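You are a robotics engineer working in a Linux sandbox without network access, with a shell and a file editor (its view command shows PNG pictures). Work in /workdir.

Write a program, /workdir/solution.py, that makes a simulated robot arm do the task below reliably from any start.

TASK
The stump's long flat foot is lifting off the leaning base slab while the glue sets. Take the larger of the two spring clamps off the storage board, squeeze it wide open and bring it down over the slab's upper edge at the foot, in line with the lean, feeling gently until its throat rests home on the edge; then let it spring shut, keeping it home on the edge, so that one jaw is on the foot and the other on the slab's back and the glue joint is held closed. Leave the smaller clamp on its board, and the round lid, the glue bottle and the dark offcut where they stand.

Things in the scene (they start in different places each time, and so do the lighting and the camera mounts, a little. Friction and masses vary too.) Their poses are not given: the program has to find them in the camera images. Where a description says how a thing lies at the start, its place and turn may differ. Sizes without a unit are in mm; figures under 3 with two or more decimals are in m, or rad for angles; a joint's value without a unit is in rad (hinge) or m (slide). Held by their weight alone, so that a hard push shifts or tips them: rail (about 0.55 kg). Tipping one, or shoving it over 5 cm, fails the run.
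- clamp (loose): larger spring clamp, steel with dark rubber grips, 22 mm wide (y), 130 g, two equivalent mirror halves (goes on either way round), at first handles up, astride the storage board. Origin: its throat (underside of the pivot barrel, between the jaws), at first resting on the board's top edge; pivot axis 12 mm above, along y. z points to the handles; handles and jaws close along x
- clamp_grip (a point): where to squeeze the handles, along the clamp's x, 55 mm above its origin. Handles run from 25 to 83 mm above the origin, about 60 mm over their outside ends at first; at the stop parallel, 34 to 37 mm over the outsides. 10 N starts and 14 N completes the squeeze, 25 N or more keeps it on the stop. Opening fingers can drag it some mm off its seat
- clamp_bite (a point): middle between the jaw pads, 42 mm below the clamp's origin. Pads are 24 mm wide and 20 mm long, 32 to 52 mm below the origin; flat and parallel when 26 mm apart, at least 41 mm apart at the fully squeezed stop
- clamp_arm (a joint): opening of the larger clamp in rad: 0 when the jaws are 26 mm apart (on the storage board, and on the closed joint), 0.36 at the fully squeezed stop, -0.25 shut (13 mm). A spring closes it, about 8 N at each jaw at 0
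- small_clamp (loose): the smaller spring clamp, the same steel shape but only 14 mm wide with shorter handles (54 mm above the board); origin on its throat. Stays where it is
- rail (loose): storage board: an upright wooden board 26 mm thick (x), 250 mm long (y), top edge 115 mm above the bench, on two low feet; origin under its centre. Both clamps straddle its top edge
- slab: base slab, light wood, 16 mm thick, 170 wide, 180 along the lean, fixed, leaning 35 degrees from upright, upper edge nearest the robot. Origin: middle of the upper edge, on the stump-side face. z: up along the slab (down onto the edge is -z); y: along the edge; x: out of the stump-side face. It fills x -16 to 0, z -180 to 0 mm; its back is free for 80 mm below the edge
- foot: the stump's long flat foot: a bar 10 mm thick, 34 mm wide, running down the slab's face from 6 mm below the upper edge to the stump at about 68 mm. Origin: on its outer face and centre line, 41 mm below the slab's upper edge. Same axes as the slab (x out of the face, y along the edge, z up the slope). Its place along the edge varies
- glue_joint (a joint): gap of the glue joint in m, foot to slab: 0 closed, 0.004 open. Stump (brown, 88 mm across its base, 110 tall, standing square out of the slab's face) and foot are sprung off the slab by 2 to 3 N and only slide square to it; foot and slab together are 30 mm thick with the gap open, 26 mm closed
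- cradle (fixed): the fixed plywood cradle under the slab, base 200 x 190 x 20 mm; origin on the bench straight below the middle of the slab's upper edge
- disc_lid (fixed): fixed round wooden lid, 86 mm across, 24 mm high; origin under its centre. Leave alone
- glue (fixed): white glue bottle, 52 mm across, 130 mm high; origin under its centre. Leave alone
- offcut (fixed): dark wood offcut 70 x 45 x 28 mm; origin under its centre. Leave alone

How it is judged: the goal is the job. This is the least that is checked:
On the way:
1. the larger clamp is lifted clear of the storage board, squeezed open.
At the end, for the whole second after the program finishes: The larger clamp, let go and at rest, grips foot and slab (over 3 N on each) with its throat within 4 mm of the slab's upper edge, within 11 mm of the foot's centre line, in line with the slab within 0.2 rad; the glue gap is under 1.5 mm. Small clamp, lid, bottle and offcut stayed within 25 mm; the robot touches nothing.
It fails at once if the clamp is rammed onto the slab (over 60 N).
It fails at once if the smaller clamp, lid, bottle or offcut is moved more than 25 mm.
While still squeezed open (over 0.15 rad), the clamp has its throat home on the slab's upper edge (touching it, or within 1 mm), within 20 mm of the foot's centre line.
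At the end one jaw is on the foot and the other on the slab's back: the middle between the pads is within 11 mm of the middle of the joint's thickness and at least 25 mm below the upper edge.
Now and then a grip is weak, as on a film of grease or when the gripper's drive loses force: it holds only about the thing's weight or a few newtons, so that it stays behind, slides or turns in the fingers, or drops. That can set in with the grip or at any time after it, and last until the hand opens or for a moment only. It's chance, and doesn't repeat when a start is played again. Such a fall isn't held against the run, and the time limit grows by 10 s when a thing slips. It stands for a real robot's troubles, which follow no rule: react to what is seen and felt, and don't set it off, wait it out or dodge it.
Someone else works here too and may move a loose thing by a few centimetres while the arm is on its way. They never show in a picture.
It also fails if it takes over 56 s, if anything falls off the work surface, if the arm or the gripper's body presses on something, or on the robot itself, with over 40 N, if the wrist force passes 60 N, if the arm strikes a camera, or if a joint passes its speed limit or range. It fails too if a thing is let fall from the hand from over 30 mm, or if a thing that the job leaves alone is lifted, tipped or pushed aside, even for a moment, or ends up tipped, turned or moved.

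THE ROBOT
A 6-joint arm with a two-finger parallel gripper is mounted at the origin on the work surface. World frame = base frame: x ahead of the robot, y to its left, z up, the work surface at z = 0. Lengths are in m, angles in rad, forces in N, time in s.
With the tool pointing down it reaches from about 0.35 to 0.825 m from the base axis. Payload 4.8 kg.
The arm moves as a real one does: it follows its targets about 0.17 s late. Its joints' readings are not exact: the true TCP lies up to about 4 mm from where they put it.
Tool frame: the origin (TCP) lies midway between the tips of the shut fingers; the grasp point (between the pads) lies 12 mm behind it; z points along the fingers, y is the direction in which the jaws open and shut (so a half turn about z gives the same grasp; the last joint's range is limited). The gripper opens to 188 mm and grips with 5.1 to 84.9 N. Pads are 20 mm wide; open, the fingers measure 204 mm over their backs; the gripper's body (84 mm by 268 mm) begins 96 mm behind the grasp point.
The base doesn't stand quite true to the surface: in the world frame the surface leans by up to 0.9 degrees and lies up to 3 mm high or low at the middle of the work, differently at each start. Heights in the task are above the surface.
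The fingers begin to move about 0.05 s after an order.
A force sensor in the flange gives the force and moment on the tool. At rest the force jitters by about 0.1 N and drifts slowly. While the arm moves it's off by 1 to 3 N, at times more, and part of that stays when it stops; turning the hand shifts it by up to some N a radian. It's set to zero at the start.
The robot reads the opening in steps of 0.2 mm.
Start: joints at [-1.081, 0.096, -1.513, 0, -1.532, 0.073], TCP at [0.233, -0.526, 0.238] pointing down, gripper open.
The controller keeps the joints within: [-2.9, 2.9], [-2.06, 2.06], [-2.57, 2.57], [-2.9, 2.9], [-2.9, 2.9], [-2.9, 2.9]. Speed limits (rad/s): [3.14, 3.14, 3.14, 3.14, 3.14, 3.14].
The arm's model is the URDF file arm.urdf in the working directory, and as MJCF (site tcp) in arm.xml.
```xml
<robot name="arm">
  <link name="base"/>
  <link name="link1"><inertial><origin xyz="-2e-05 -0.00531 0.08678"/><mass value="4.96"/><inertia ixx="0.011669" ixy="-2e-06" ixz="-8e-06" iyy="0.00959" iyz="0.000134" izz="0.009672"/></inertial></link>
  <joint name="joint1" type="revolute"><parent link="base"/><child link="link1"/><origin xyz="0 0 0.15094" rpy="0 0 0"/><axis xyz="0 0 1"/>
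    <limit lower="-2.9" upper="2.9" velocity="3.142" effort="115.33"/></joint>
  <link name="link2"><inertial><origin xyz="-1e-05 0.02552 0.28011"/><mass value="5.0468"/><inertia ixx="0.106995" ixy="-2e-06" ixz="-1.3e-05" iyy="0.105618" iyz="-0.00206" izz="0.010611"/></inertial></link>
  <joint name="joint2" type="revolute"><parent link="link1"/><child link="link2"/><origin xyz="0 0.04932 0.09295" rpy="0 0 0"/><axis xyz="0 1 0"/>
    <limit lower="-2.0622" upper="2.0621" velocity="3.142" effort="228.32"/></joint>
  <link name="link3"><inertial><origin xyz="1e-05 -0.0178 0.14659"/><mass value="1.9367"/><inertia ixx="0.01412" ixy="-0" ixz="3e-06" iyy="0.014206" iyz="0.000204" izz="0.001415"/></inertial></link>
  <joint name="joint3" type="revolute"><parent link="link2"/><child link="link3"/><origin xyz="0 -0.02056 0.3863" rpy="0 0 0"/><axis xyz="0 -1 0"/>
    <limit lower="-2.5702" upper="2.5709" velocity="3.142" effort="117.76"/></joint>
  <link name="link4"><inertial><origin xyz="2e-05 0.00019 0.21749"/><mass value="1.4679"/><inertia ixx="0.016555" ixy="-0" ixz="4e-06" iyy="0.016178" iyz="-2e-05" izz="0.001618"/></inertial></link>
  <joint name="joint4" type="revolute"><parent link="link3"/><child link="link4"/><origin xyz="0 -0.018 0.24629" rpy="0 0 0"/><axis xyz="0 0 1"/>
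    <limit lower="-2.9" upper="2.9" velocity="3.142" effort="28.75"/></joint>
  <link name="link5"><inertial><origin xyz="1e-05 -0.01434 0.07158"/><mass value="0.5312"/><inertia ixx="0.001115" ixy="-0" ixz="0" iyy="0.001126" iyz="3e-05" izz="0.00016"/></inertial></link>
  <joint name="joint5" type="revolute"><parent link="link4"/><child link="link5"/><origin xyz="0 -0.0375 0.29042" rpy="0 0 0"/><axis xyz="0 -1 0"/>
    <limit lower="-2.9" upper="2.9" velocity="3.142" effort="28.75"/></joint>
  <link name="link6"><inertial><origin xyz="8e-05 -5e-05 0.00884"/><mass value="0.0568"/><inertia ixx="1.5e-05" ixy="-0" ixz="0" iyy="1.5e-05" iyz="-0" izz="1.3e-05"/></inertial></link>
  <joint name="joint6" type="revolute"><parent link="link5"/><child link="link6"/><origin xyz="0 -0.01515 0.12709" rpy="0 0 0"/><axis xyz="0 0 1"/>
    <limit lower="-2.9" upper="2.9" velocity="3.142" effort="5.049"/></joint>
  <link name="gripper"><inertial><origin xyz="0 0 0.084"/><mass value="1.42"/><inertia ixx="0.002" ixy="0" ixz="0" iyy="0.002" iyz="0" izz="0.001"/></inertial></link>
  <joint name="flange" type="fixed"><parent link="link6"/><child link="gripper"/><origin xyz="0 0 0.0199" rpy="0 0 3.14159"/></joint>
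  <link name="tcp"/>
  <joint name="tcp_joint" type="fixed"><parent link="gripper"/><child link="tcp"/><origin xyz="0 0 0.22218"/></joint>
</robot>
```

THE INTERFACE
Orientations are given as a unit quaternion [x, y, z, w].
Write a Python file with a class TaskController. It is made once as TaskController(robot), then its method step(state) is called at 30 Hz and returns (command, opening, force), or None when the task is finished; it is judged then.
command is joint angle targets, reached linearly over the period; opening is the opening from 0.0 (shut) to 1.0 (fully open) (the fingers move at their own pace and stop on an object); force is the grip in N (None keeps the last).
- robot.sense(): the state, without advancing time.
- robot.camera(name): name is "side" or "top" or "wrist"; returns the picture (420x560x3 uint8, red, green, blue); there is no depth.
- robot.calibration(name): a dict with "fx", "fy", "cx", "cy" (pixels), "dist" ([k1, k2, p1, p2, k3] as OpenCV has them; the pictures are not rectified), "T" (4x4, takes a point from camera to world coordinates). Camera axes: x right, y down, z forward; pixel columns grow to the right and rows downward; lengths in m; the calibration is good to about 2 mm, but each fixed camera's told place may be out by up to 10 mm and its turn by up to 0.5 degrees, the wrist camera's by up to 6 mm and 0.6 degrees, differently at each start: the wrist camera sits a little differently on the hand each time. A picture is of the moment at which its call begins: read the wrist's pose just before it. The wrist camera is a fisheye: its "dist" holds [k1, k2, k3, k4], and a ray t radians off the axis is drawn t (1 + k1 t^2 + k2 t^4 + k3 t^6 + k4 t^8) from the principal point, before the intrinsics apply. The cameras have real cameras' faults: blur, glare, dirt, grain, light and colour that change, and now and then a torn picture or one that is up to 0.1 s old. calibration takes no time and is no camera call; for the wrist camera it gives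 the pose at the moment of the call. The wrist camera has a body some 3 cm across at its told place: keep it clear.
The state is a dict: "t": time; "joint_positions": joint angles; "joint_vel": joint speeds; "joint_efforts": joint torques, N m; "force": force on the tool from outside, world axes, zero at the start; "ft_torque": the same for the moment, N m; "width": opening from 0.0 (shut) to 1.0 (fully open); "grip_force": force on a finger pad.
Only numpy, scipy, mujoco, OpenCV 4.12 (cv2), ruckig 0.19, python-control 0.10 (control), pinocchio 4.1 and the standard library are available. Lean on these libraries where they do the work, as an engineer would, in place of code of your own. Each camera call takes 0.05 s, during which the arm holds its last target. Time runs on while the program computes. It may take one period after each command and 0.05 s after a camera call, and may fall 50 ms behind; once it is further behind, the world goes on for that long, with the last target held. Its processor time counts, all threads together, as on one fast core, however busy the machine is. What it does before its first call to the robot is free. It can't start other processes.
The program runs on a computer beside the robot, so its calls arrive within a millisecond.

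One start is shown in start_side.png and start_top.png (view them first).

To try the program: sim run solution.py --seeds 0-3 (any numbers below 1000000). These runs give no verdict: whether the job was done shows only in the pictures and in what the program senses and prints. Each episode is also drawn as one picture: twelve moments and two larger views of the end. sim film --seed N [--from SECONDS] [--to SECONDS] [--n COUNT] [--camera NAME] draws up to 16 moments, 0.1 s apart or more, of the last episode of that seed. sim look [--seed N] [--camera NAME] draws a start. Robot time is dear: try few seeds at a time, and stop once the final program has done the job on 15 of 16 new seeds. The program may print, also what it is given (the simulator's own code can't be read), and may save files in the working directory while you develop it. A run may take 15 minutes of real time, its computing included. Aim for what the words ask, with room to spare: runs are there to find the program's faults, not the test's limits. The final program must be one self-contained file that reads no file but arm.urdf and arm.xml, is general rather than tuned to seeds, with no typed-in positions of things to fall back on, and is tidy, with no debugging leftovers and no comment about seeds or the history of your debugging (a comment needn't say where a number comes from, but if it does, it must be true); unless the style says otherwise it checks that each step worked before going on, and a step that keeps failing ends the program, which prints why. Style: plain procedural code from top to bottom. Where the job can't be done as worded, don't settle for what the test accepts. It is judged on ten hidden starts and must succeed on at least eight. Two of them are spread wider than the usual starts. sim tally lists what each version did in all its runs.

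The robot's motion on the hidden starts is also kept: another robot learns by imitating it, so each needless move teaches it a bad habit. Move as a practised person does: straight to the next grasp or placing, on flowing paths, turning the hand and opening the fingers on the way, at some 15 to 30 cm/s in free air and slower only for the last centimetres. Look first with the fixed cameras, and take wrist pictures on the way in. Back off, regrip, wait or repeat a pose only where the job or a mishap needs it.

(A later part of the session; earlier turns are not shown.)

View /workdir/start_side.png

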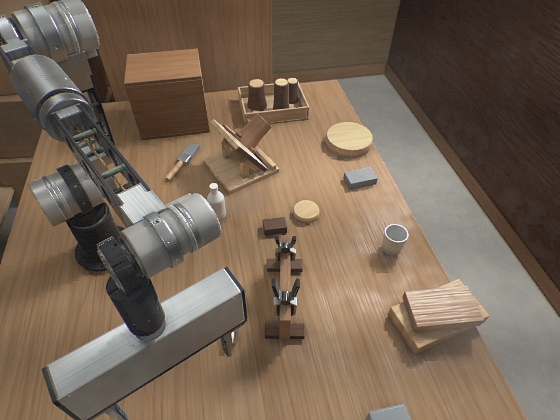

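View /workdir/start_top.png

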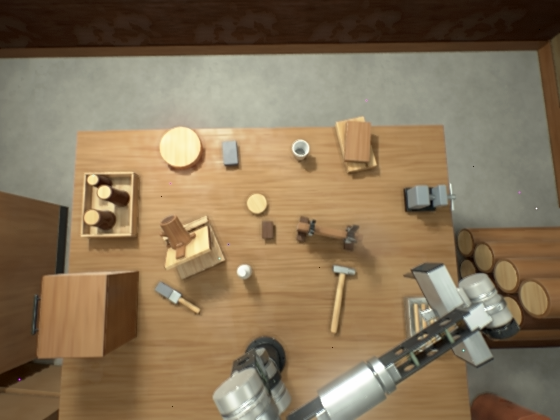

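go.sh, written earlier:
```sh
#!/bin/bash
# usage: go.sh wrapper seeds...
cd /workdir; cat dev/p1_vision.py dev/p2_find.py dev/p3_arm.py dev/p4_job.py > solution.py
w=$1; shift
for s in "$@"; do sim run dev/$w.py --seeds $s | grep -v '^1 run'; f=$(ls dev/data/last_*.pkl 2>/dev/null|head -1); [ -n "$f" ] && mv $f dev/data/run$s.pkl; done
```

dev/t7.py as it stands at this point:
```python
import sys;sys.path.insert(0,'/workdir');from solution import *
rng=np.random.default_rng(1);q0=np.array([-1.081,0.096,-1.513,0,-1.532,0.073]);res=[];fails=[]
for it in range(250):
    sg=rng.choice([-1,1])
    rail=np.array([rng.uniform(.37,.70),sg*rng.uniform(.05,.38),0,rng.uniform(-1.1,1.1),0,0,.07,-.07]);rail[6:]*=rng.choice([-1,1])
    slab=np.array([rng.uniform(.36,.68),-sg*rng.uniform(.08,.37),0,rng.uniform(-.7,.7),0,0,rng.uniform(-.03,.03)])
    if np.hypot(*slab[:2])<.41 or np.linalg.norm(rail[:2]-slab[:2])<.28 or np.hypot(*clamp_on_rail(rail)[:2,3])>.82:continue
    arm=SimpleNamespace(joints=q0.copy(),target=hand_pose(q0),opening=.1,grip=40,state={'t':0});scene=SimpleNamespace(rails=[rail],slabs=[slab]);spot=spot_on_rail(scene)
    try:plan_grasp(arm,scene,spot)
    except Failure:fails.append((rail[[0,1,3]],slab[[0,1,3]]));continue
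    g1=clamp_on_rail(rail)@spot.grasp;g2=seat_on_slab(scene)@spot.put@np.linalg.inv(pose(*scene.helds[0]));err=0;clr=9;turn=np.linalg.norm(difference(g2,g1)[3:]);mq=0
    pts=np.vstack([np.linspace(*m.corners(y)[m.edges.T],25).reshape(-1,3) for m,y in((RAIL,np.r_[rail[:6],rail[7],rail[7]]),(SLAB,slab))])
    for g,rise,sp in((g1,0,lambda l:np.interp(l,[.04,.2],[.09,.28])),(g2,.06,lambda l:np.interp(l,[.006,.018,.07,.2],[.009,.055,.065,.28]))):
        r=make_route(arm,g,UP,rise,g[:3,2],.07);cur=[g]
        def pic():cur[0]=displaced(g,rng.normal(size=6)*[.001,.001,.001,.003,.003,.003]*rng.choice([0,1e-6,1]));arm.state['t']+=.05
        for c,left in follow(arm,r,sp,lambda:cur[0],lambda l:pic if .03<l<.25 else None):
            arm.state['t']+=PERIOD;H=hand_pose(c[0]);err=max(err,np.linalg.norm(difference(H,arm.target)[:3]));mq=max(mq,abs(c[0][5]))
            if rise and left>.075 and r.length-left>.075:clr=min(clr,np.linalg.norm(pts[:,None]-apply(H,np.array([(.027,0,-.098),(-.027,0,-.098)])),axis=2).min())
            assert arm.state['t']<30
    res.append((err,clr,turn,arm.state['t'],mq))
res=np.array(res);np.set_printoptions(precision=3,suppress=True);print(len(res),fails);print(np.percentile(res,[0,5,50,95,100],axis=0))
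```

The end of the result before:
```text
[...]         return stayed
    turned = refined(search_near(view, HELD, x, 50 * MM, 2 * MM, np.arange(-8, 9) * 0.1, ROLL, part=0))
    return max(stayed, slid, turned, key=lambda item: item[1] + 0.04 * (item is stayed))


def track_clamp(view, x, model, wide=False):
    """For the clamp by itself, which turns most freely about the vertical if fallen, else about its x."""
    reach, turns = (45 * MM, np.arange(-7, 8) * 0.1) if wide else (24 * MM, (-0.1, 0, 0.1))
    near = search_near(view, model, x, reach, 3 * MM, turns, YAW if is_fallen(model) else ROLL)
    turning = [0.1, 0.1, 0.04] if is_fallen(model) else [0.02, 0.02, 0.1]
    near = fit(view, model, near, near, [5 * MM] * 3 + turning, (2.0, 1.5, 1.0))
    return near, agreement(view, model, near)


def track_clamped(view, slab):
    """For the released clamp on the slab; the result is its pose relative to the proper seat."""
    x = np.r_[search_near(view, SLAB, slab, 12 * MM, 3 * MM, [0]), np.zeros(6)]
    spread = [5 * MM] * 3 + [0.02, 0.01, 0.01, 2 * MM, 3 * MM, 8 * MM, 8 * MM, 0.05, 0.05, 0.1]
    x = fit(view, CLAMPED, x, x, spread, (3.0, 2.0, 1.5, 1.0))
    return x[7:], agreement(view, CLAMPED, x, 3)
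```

```bash
cd /workdir/dev && export OMP_NUM_THREADS=1 && sed -i 's/(g2,.06,lambda/(g2,spot.rise,lambda/' t7.py && python3 t7.py; cat inj.py; ls ../fault.txt fault.txt
```

```text
219 []
[[ 0.     0.018  0.611  7.117  0.256]
 [ 0.     0.024  0.613  7.698  0.536]
 [ 0.     0.026  0.85   8.567  1.621]
 [ 0.     0.028  2.308 10.187  2.556]
 [ 0.002  0.029  2.783 10.883  2.692]]
import sys;sys.path.insert(0,'/workdir/dev')
import wrap,numpy as np
mode,when,val=open('/workdir/dev/fault.txt').read().split();val=float(val)
class TaskController(wrap.TaskController):
    t0=None;on=None;done=False;z0=None;prev=1
    def step(s,st):
        c=super().step(st)
        if c is None:return c
        q,o,f=c;H=wrap.S.hand_pose(st['joint_positions'])
        if s.t0 is None and st['grip_force']>25:s.t0=st['t'];s.p0=H[:3,3].copy()
        if s.on is None:
            if when=='grasp':go=o<.35
            elif when=='time':go=s.t0 is not None and st['t']>s.t0+val
            elif when=='lift':go=s.t0 is not None and H[2,3]-s.p0[2]>val
            elif when=='insert':go=s.t0 is not None and H[2,2]<.83 and H[2,3]<.214+val*.82
            if go:s.on=st['t'];print('FAULT',mode,st['t'],H[:3,3])
        if s.on is not None and not s.done:
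            if mode=='weak':
                f=5.1
                if o>st['width']+.01:s.done=True;print('fault ends',st['t'])
            if mode=='blip':
                f=5.1;s.done=st['t']>s.on+.2
            if mode=='drop':
                o=.5;s.done=st['t']>s.on+.22
        return q,o,f
fault.txt
ls: cannot access '../fault.txt': No such file or directory
```

```bash
cd /workdir/dev && export OMP_NUM_THREADS=1; echo "weak time 2.0" > fault.txt; ./go.sh inj 34; echo "weak insert 0.03" > fault.txt; ./go.sh inj 35; echo swap > fault.txt; ./go.sh inj2 29; python3 end.py 34 35 29
```

```text
seed 34: ran (23.2 s, 0.43 s of it while the program computed)
  peaks (forces smoothed over 0.04 s; joint_speed as a share of its limit): {'wrist_N': 13.62, 'joint_speed': 0.36}
  printed:
    FAULT weak 6.8083 [0.3633 0.1689 0.3371]
    At 6.8 s: the handles left their stop.
    fault ends 11.6917
    At 12.3 s: the grip did not hold.
    Done: the clamp is home on the slab's edge, over the foot.
seed 34 drawn, picture: /workdir/pics/film_55_34.png
seed 35: ran (18.56 s, 0.51 s of it while the program computed)
  peaks (forces smoothed over 0.04 s; joint_speed as a share of its limit): {'wrist_N': 15.24, 'joint_speed': 0.38}
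  printed:
    FAULT weak 10.1 [ 0.5251 -0.2798  0.2349]
    At 10.1 s: the handles left their stop.
    fault ends 10.6167
    At 11.4 s: the grip did not hold.
    Done: the clamp is home on the slab's edge, over the foot.
seed 35 drawn, picture: /workdir/pics/film_56_35.png
seed 29: ran (14.35 s, 0.43 s of it while the program computed)
  peaks (forces smoothed over 0.04 s; joint_speed as a share of its limit): {'wrist_N': 14.21, 'joint_speed': 0.35}
  printed:
    Done: the clamp is home on the slab's edge, over the foot.
seed 29 drawn, picture: /workdir/pics/film_57_29.png
34 clamp in foot frame [-3.4 -1.4 -0.4  1.5  4.2  3.4] gap -0.1 match 0.50 held [ -0.3   0.8 -55.2   0.    0.   -8.7]
35 clamp in foot frame [-3.4 -1.   0.5  1.7  7.4 -0.7] gap -0.1 match 0.43 held [ -0.4   1.3 -49.1   0.    0.    4.5]
29 clamp in foot frame [-3.1 -0.4 -0.5 -0.7 18.3 -4.7] gap -0.3 match 0.49 held [ -0.2  -0.3 -47.    0.    0.   -8.5]
```

View /workdir/pics/film_55_34.png

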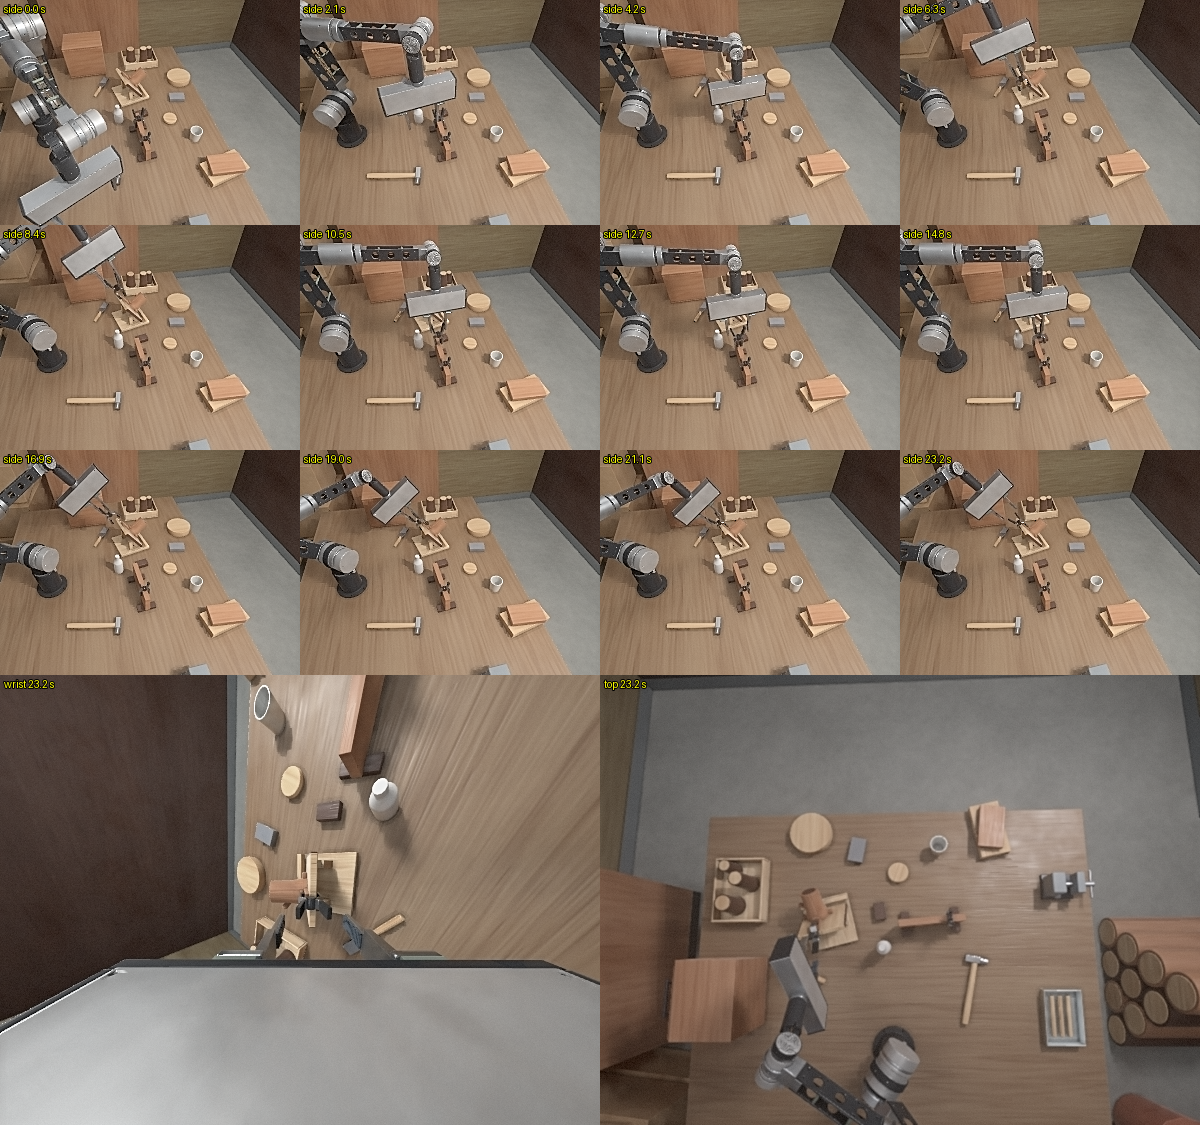

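```bash
cd /workdir && export OMP_NUM_THREADS=1; python3 - <<'E'
import ast,re
src=open('solution.py').read();t=ast.parse(src)
names=set()
for n in t.body:
    if isinstance(n,(ast.FunctionDef,ast.ClassDef)):names.add(n.name)
    elif isinstance(n,ast.Assign):
        for tg in n.targets:
            for m in ast.walk(tg):
                if isinstance(m,ast.Name):names.add(m.id)
    elif isinstance(n,(ast.Import,ast.ImportFrom)):
        for a in n.names:names.add(a.asname or a.name)
print([n for n in names if len(re.findall(r'\b'+n+r'\b',src))<2], max(map(len,src.splitlines())), len(src.splitlines()))
E
grep -n -i "seed\|debug\|todo\|open(" solution.py; sim run solution.py --seeds 100-103
```

```text
['TaskController'] 118 1177
seed 100: ran (13.95 s, 0.45 s of it while the program computed)
  peaks (forces smoothed over 0.04 s; joint_speed as a share of its limit): {'wrist_N': 12.72, 'joint_speed': 0.31}
  printed:
    Done: the clamp is home on the slab's edge, over the foot.
seed 101: ran (14.74 s, 0.56 s of it while the program computed)
  peaks (forces smoothed over 0.04 s; joint_speed as a share of its limit): {'wrist_N': 13.37, 'joint_speed': 0.41}
  printed:
    Done: the clamp is home on the slab's edge, over the foot.
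seed 102: ran (13.91 s, 0.42 s of it while the program computed)
  peaks (forces smoothed over 0.04 s; joint_speed as a share of its limit): {'wrist_N': 14.48, 'joint_speed': 0.4}
  printed:
    Done: the clamp is home on the slab's edge, over the foot.
seed 103: ran (15.89 s, 0.46 s of it while the program computed)
  peaks (forces smoothed over 0.04 s; joint_speed as a share of its limit): {'wrist_N': 18.63, 'joint_speed': 0.38}
  printed:
    Done: the clamp is home on the slab's edge, over the foot.
seed 100 drawn, picture: /workdir/pics/film_61_100.png
seed 101 drawn, picture: /workdir/pics/film_61_101.png
seed 102 drawn, picture: /workdir/pics/film_61_102.png
seed 103 drawn, picture: /workdir/pics/film_61_103.png
4 run
```

```bash
cd /workdir && cat > dev/ends.py <<'E'
import sys,glob,cv2,numpy as np
t=[]
for s in sys.argv[1:]:
    f=sorted(glob.glob(f'/workdir/pics/film_*_{s}.png'),key=lambda p:int(p.split('_')[1]))[-1]
    im=cv2.imread(f)[675:]
    w=cv2.resize(im[120:310,190:440],None,fx=2.2,fy=2.2,interpolation=cv2.INTER_CUBIC);tp=cv2.resize(im[130:370,720:1080],(627,418))
    r=np.hstack([w,tp]);cv2.putText(r,s,(5,25),0,.9,(0,255,255),2);t.append(r)
cv2.imwrite('/workdir/dev/c.png',np.vstack(t))
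E
python3 dev/ends.py 100 101 102 103
```

View /workdir/dev/c.png

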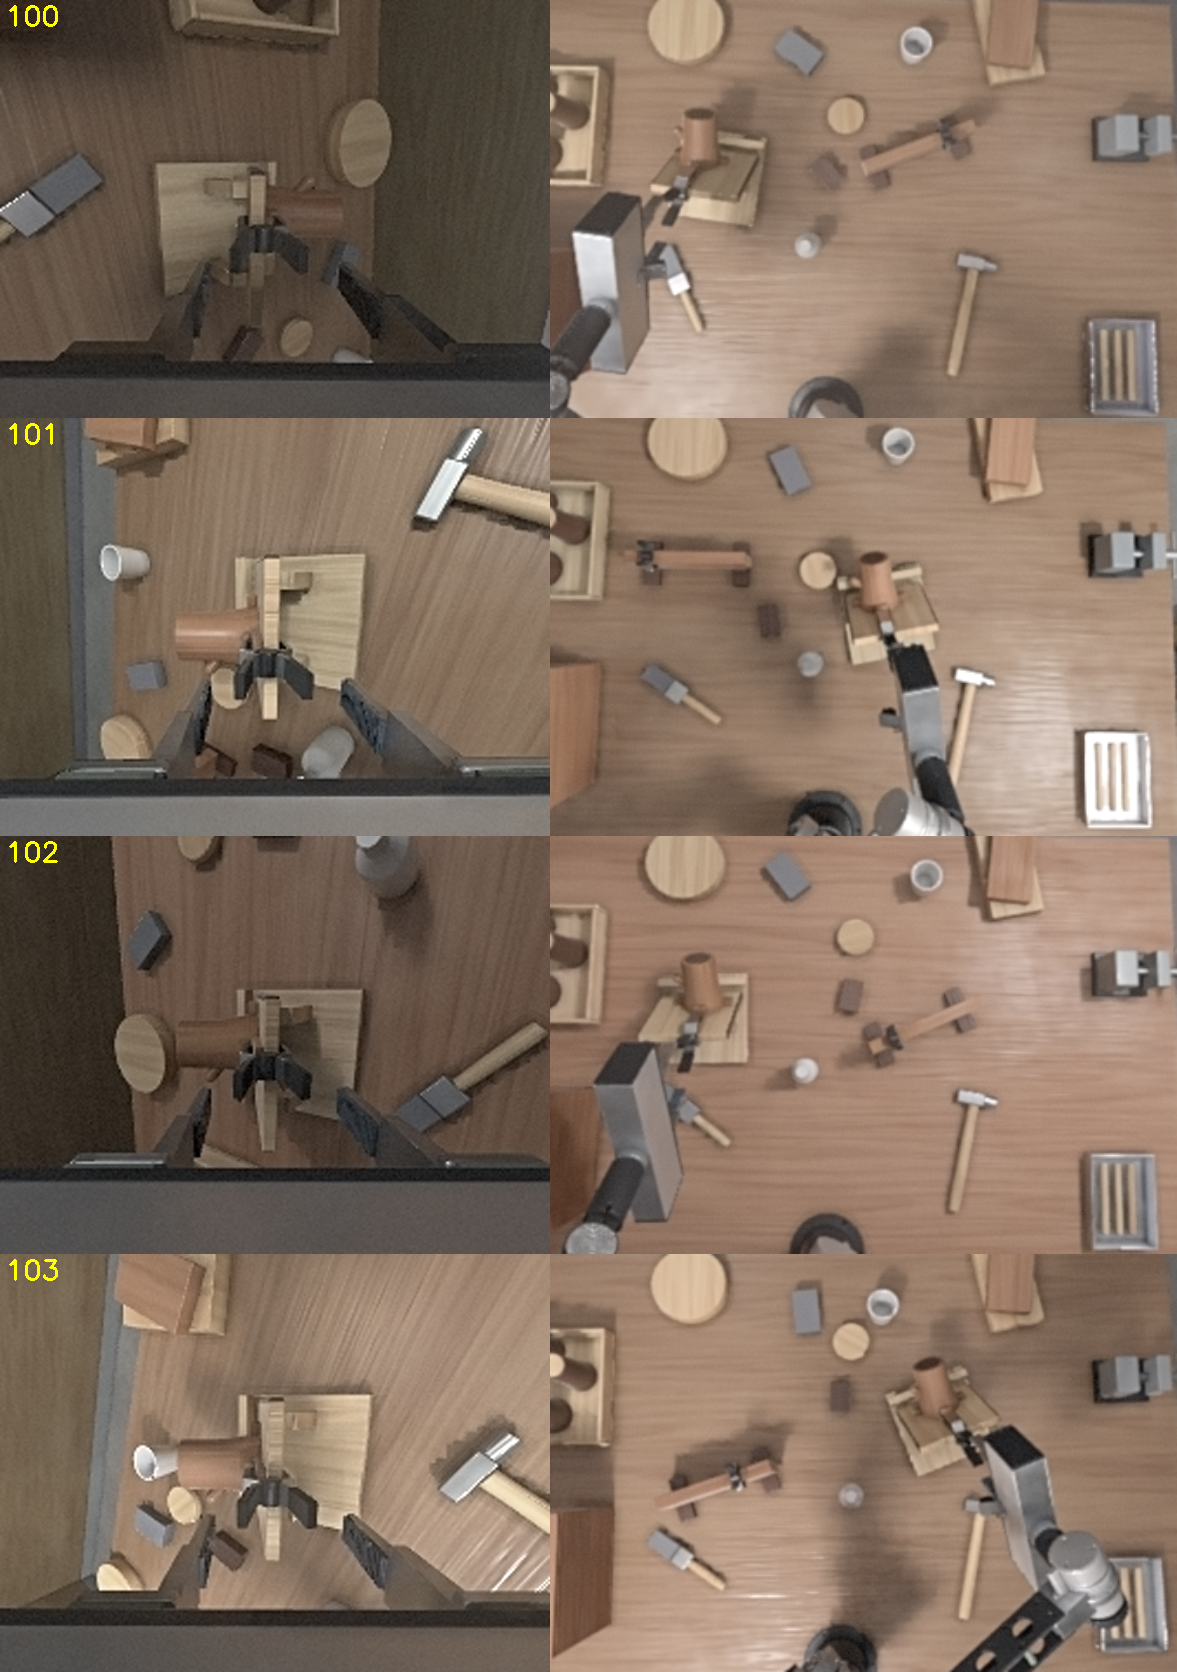

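```bash
cd /workdir && export OMP_NUM_THREADS=1; sim run solution.py --seeds 104-107 | grep -v drawn; python3 dev/ends.py 104 105 106 107
```

View /workdir/dev/c.png

```text
seed 104: ran (14.05 s, 0.45 s of it while the program computed)
  peaks (forces smoothed over 0.04 s; joint_speed as a share of its limit): {'wrist_N': 13.59, 'joint_speed': 0.39}
  printed:
    Done: the clamp is home on the slab's edge, over the foot.
seed 105: ran (13.4 s, 0.4 s of it while the program computed)
  peaks (forces smoothed over 0.04 s; joint_speed as a share of its limit): {'wrist_N': 13.46, 'joint_speed': 0.38}
  printed:
    Done: the clamp is home on the slab's edge, over the foot.
seed 106: ran (13.94 s, 0.44 s of it while the program computed)
  peaks (forces smoothed over 0.04 s; joint_speed as a share of its limit): {'wrist_N': 13.71, 'joint_speed': 0.37}
  printed:
    Done: the clamp is home on the slab's edge, over the foot.
seed 107: ran (13.83 s, 0.37 s of it while the program computed)
  peaks (forces smoothed over 0.04 s; joint_speed as a share of its limit): {'wrist_N': 15.38, 'joint_speed': 0.35}
  printed:
    Done: the clamp is home on the slab's edge, over the foot.
4 run
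```

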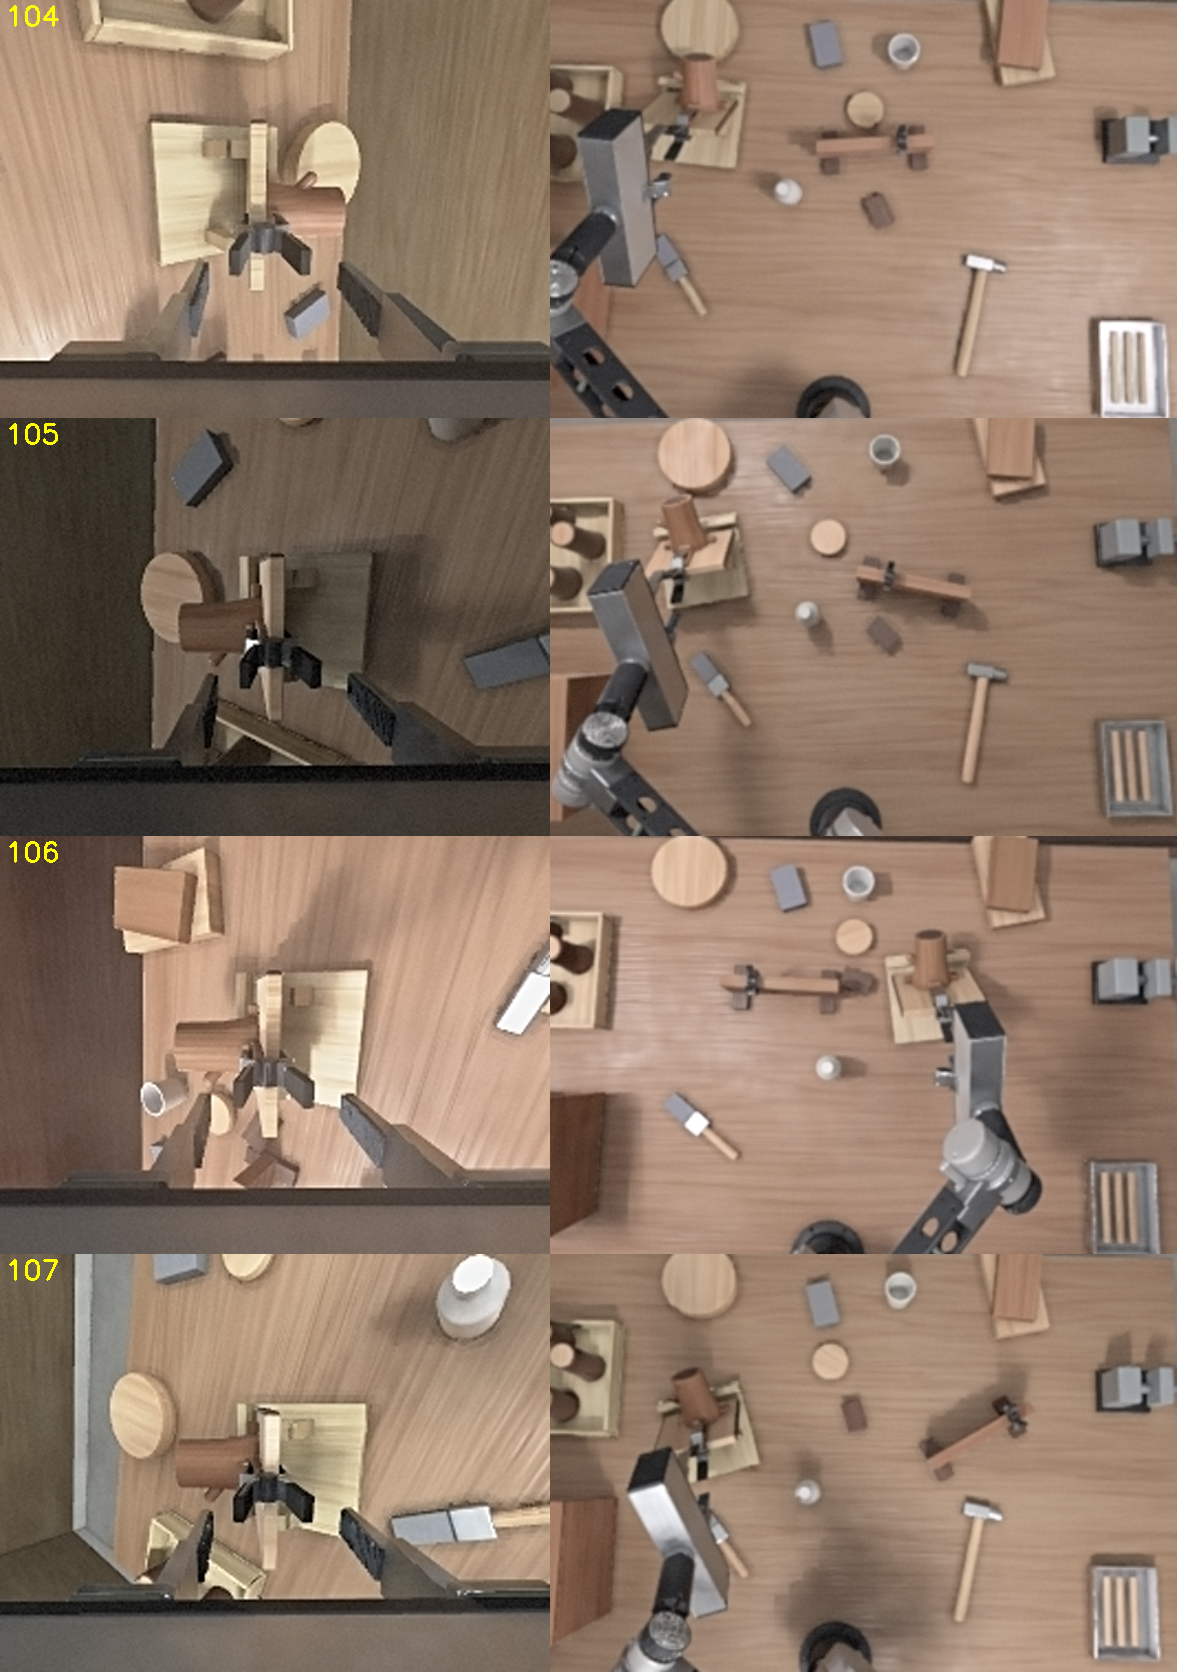

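```bash
cd /workdir && export OMP_NUM_THREADS=1; sim run solution.py --seeds 108-111 | grep -v drawn; python3 dev/ends.py 108 109 110 111
```

View /workdir/dev/c.png

```text
seed 108: ran (12.97 s, 0.51 s of it while the program computed)
  peaks (forces smoothed over 0.04 s; joint_speed as a share of its limit): {'wrist_N': 15.07, 'joint_speed': 0.34}
  printed:
    Done: the clamp is home on the slab's edge, over the foot.
seed 109: ran (15.3 s, 0.43 s of it while the program computed)
  peaks (forces smoothed over 0.04 s; joint_speed as a share of its limit): {'wrist_N': 12.19, 'joint_speed': 0.4}
  printed:
    Done: the clamp is home on the slab's edge, over the foot.
seed 110: ran (14.88 s, 0.53 s of it while the program computed)
  peaks (forces smoothed over 0.04 s; joint_speed as a share of its limit): {'wrist_N': 12.97, 'joint_speed': 0.31}
  printed:
    Done: the clamp is home on the slab's edge, over the foot.
seed 111: ran (13.85 s, 0.55 s of it while the program computed)
  peaks (forces smoothed over 0.04 s; joint_speed as a share of its limit): {'wrist_N': 11.66, 'joint_speed': 0.34}
  printed:
    Done: the clamp is home on the slab's edge, over the foot.
4 run
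```

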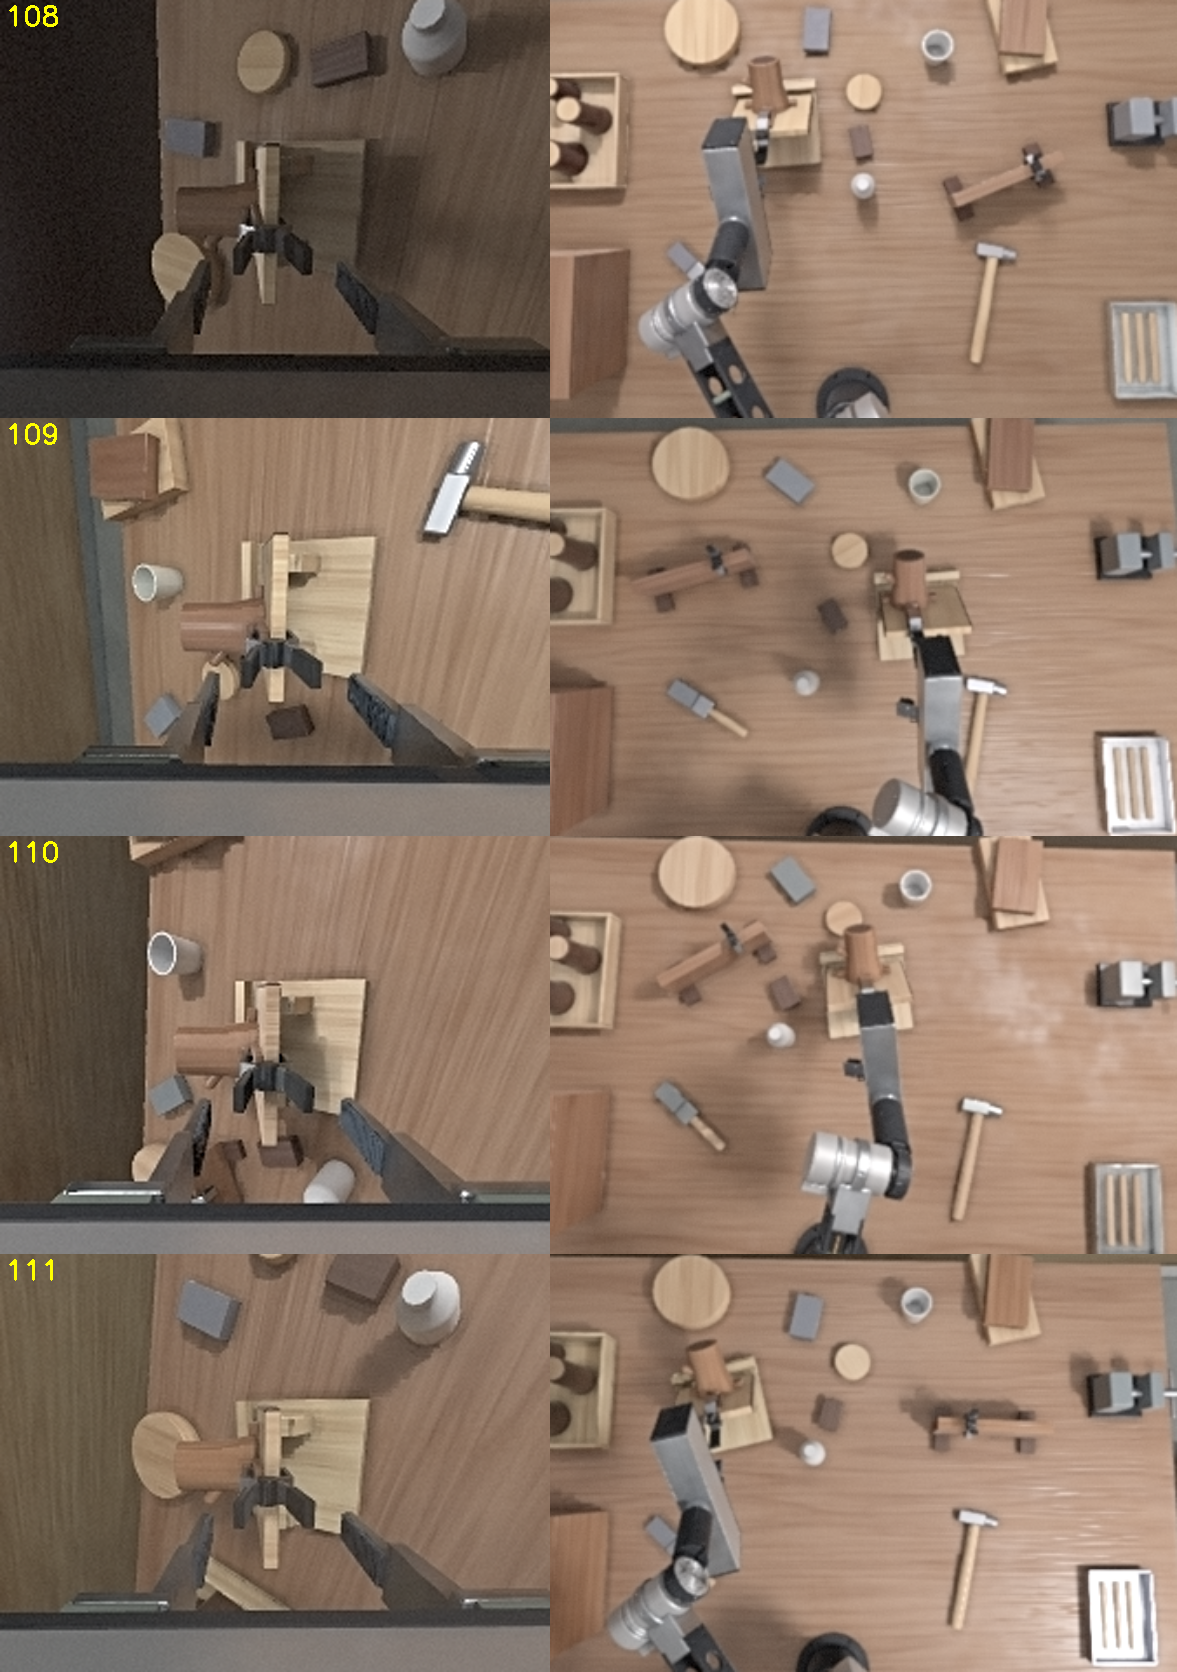

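```bash
cd /workdir && export OMP_NUM_THREADS=1; sim run solution.py --seeds 112-115 | grep -v drawn; python3 dev/ends.py 112 113 114 115; sim tally
```

View /workdir/dev/c.png

```text
seed 112: ran (13.17 s, 0.47 s of it while the program computed)
  peaks (forces smoothed over 0.04 s; joint_speed as a share of its limit): {'wrist_N': 18.37, 'joint_speed': 0.39}
  printed:
    Done: the clamp is home on the slab's edge, over the foot.
seed 113: ran (14.12 s, 0.48 s of it while the program computed)
  peaks (forces smoothed over 0.04 s; joint_speed as a share of its limit): {'wrist_N': 15.83, 'joint_speed': 0.47}
  printed:
    Done: the clamp is home on the slab's edge, over the foot.
seed 114: ran (13.98 s, 0.42 s of it while the program computed)
  peaks (forces smoothed over 0.04 s; joint_speed as a share of its limit): {'wrist_N': 16.68, 'joint_speed': 0.53}
  printed:
    Done: the clamp is home on the slab's edge, over the foot.
seed 115: ran (14.75 s, 0.45 s of it while the program computed)
  peaks (forces smoothed over 0.04 s; joint_speed as a share of its limit): {'wrist_N': 13.76, 'joint_speed': 0.25}
  printed:
    Done: the clamp is home on the slab's edge, over the foot.
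4 run
version 1, dev/cap.py: 2 runs, on seeds 0-1; peak wrist force 0 N, highest fall 0 mm, largest shift of a thing to be left alone 0 mm
version 2, dev/scan.py: 1 runs, on seeds 0; peak wrist force 8 N, highest fall 0 mm, largest shift of a thing to be left alone 0 mm
version 3, dev/cap.py: 14 runs, on seeds 2-15; peak wrist force 2 N, highest fall 0 mm, largest shift of a thing to be left alone 0 mm
version 4, dev/wrap.py: 13 runs, on seeds 0-12; peak wrist force 29 N, highest fall 0 mm, largest shift of a thing to be left alone 0 mm
version 5, dev/inj.py: 4 runs, on seeds 20-23; peak wrist force 15 N, highest fall 204 mm, largest shift of a thing to be left alone 4 mm
version 6, dev/inj.py: 14 runs, on seeds 4,12,15,23-27,34-35; peak wrist force 34 N, highest fall 201 mm, largest shift of a thing to be left alone 6 mm
version 7, dev/inj2.py: 5 runs, on seeds 28-31; peak wrist force 17 N, highest fall 0 mm, largest shift of a thing to be left alone 0 mm
version 8, dev/wrap.py: 4 runs, on seeds 29,31-33; peak wrist force 14 N, highest fall 0 mm, largest shift of a thing to be left alone 0 mm
version 9, solution.py as it stands: 16 runs, on seeds 100-115; peak wrist force 19 N, highest fall 0 mm, largest shift of a thing to be left alone 2 mm
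```

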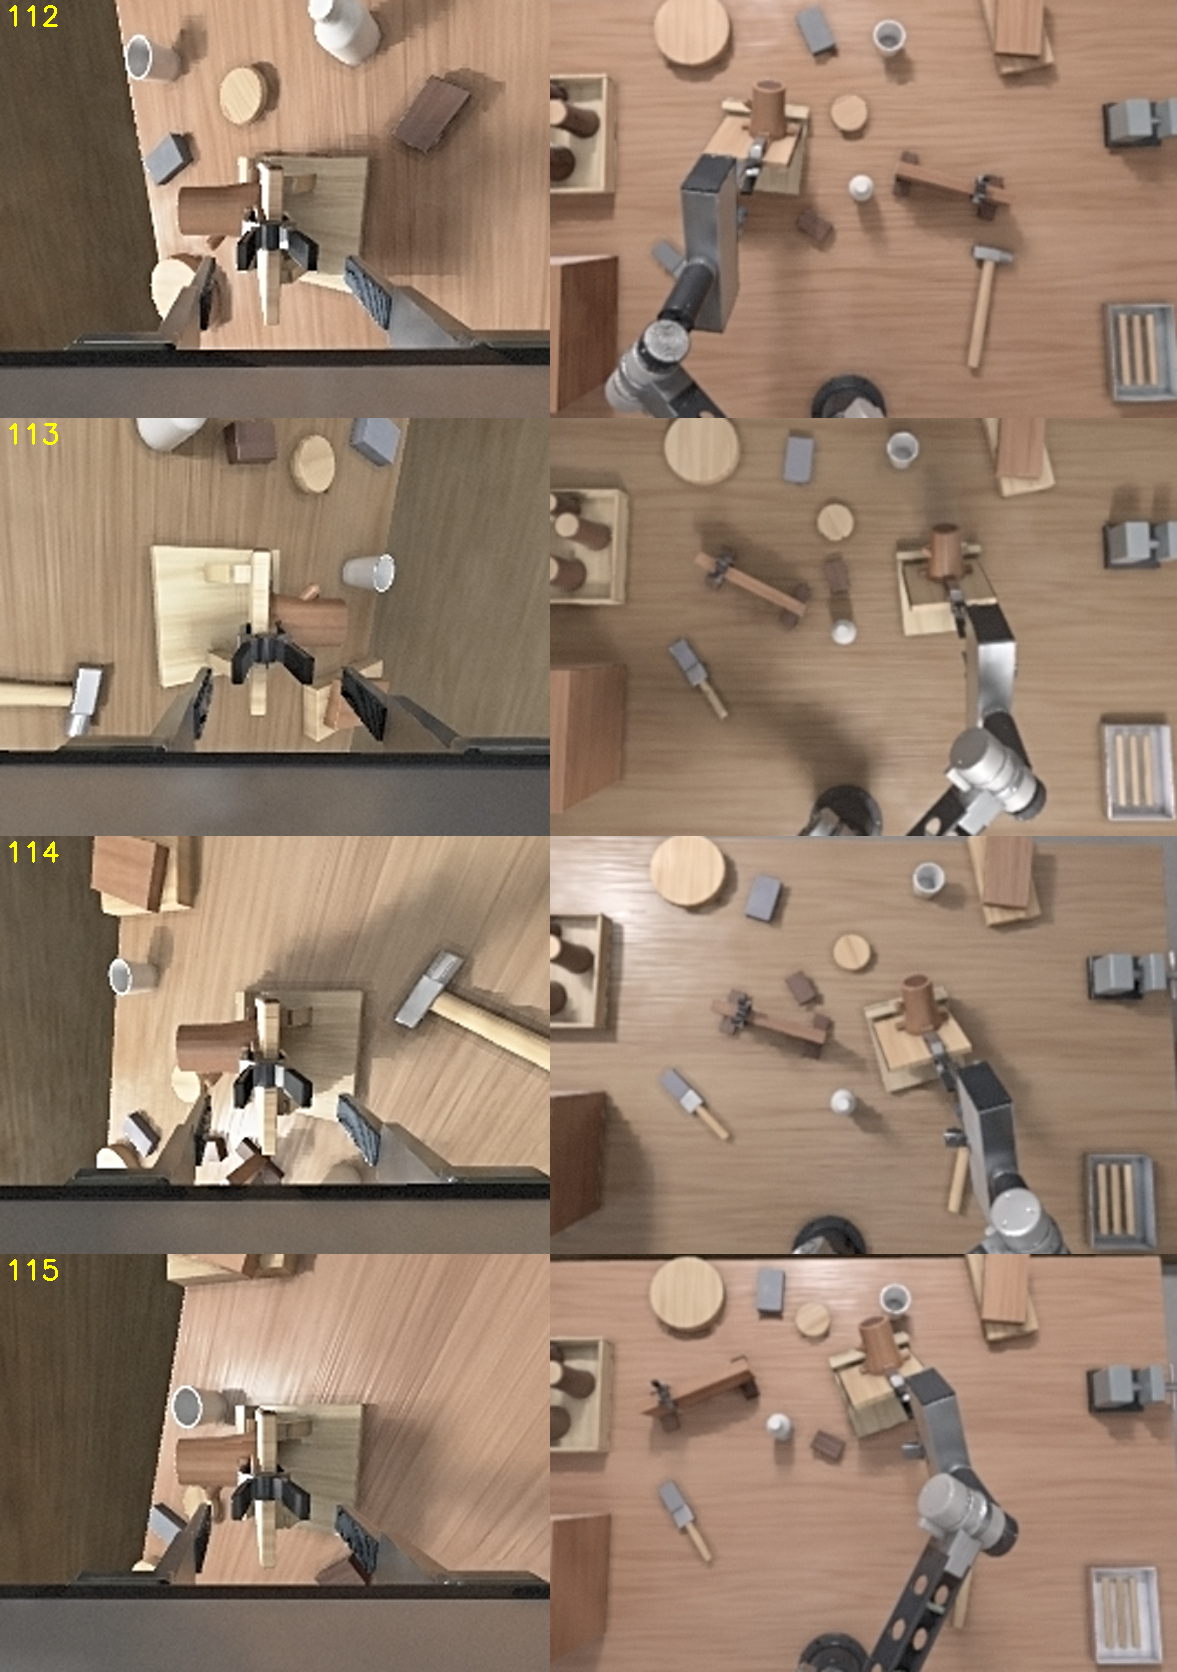

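```bash
cd /workdir && sim film --seed 103 --from 2.5 --to 7.5 --n 16 --camera wrist; sim film --seed 112 --from 2.0 --to 6.0 --n 16 --camera wrist
```

```text
picture: /workdir/pics/part_3_103.png
picture: /workdir/pics/part_4_112.png
```

View /workdir/pics/part_3_103.png

View /workdir/pics/part_4_112.png

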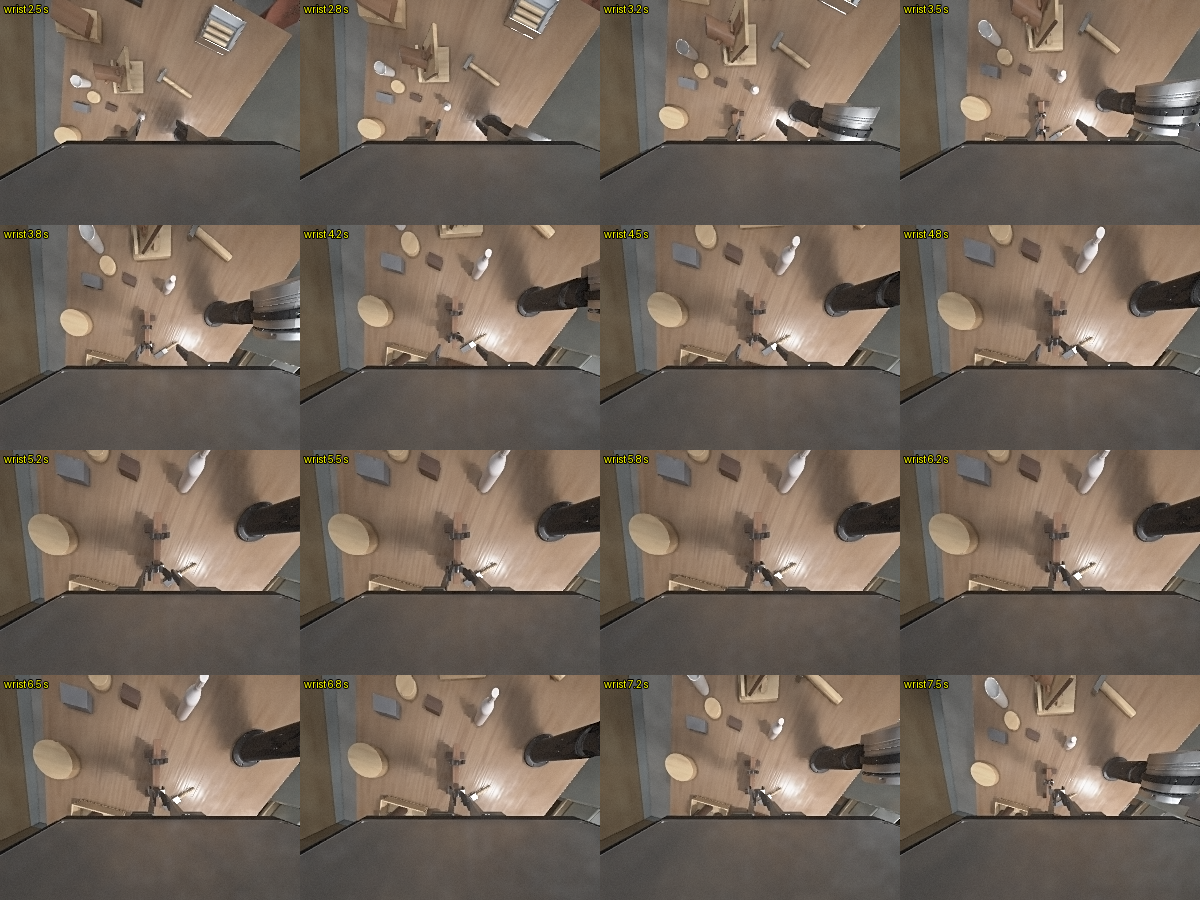

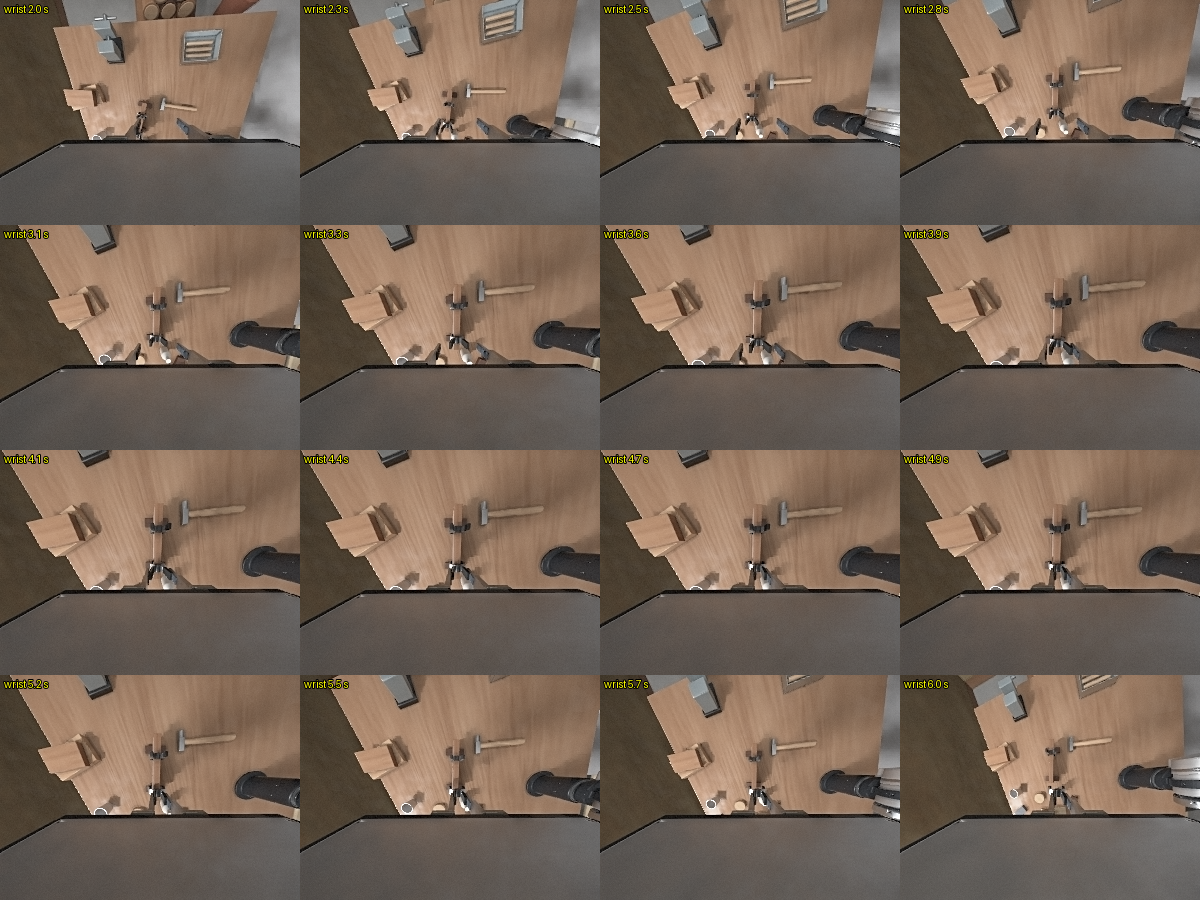

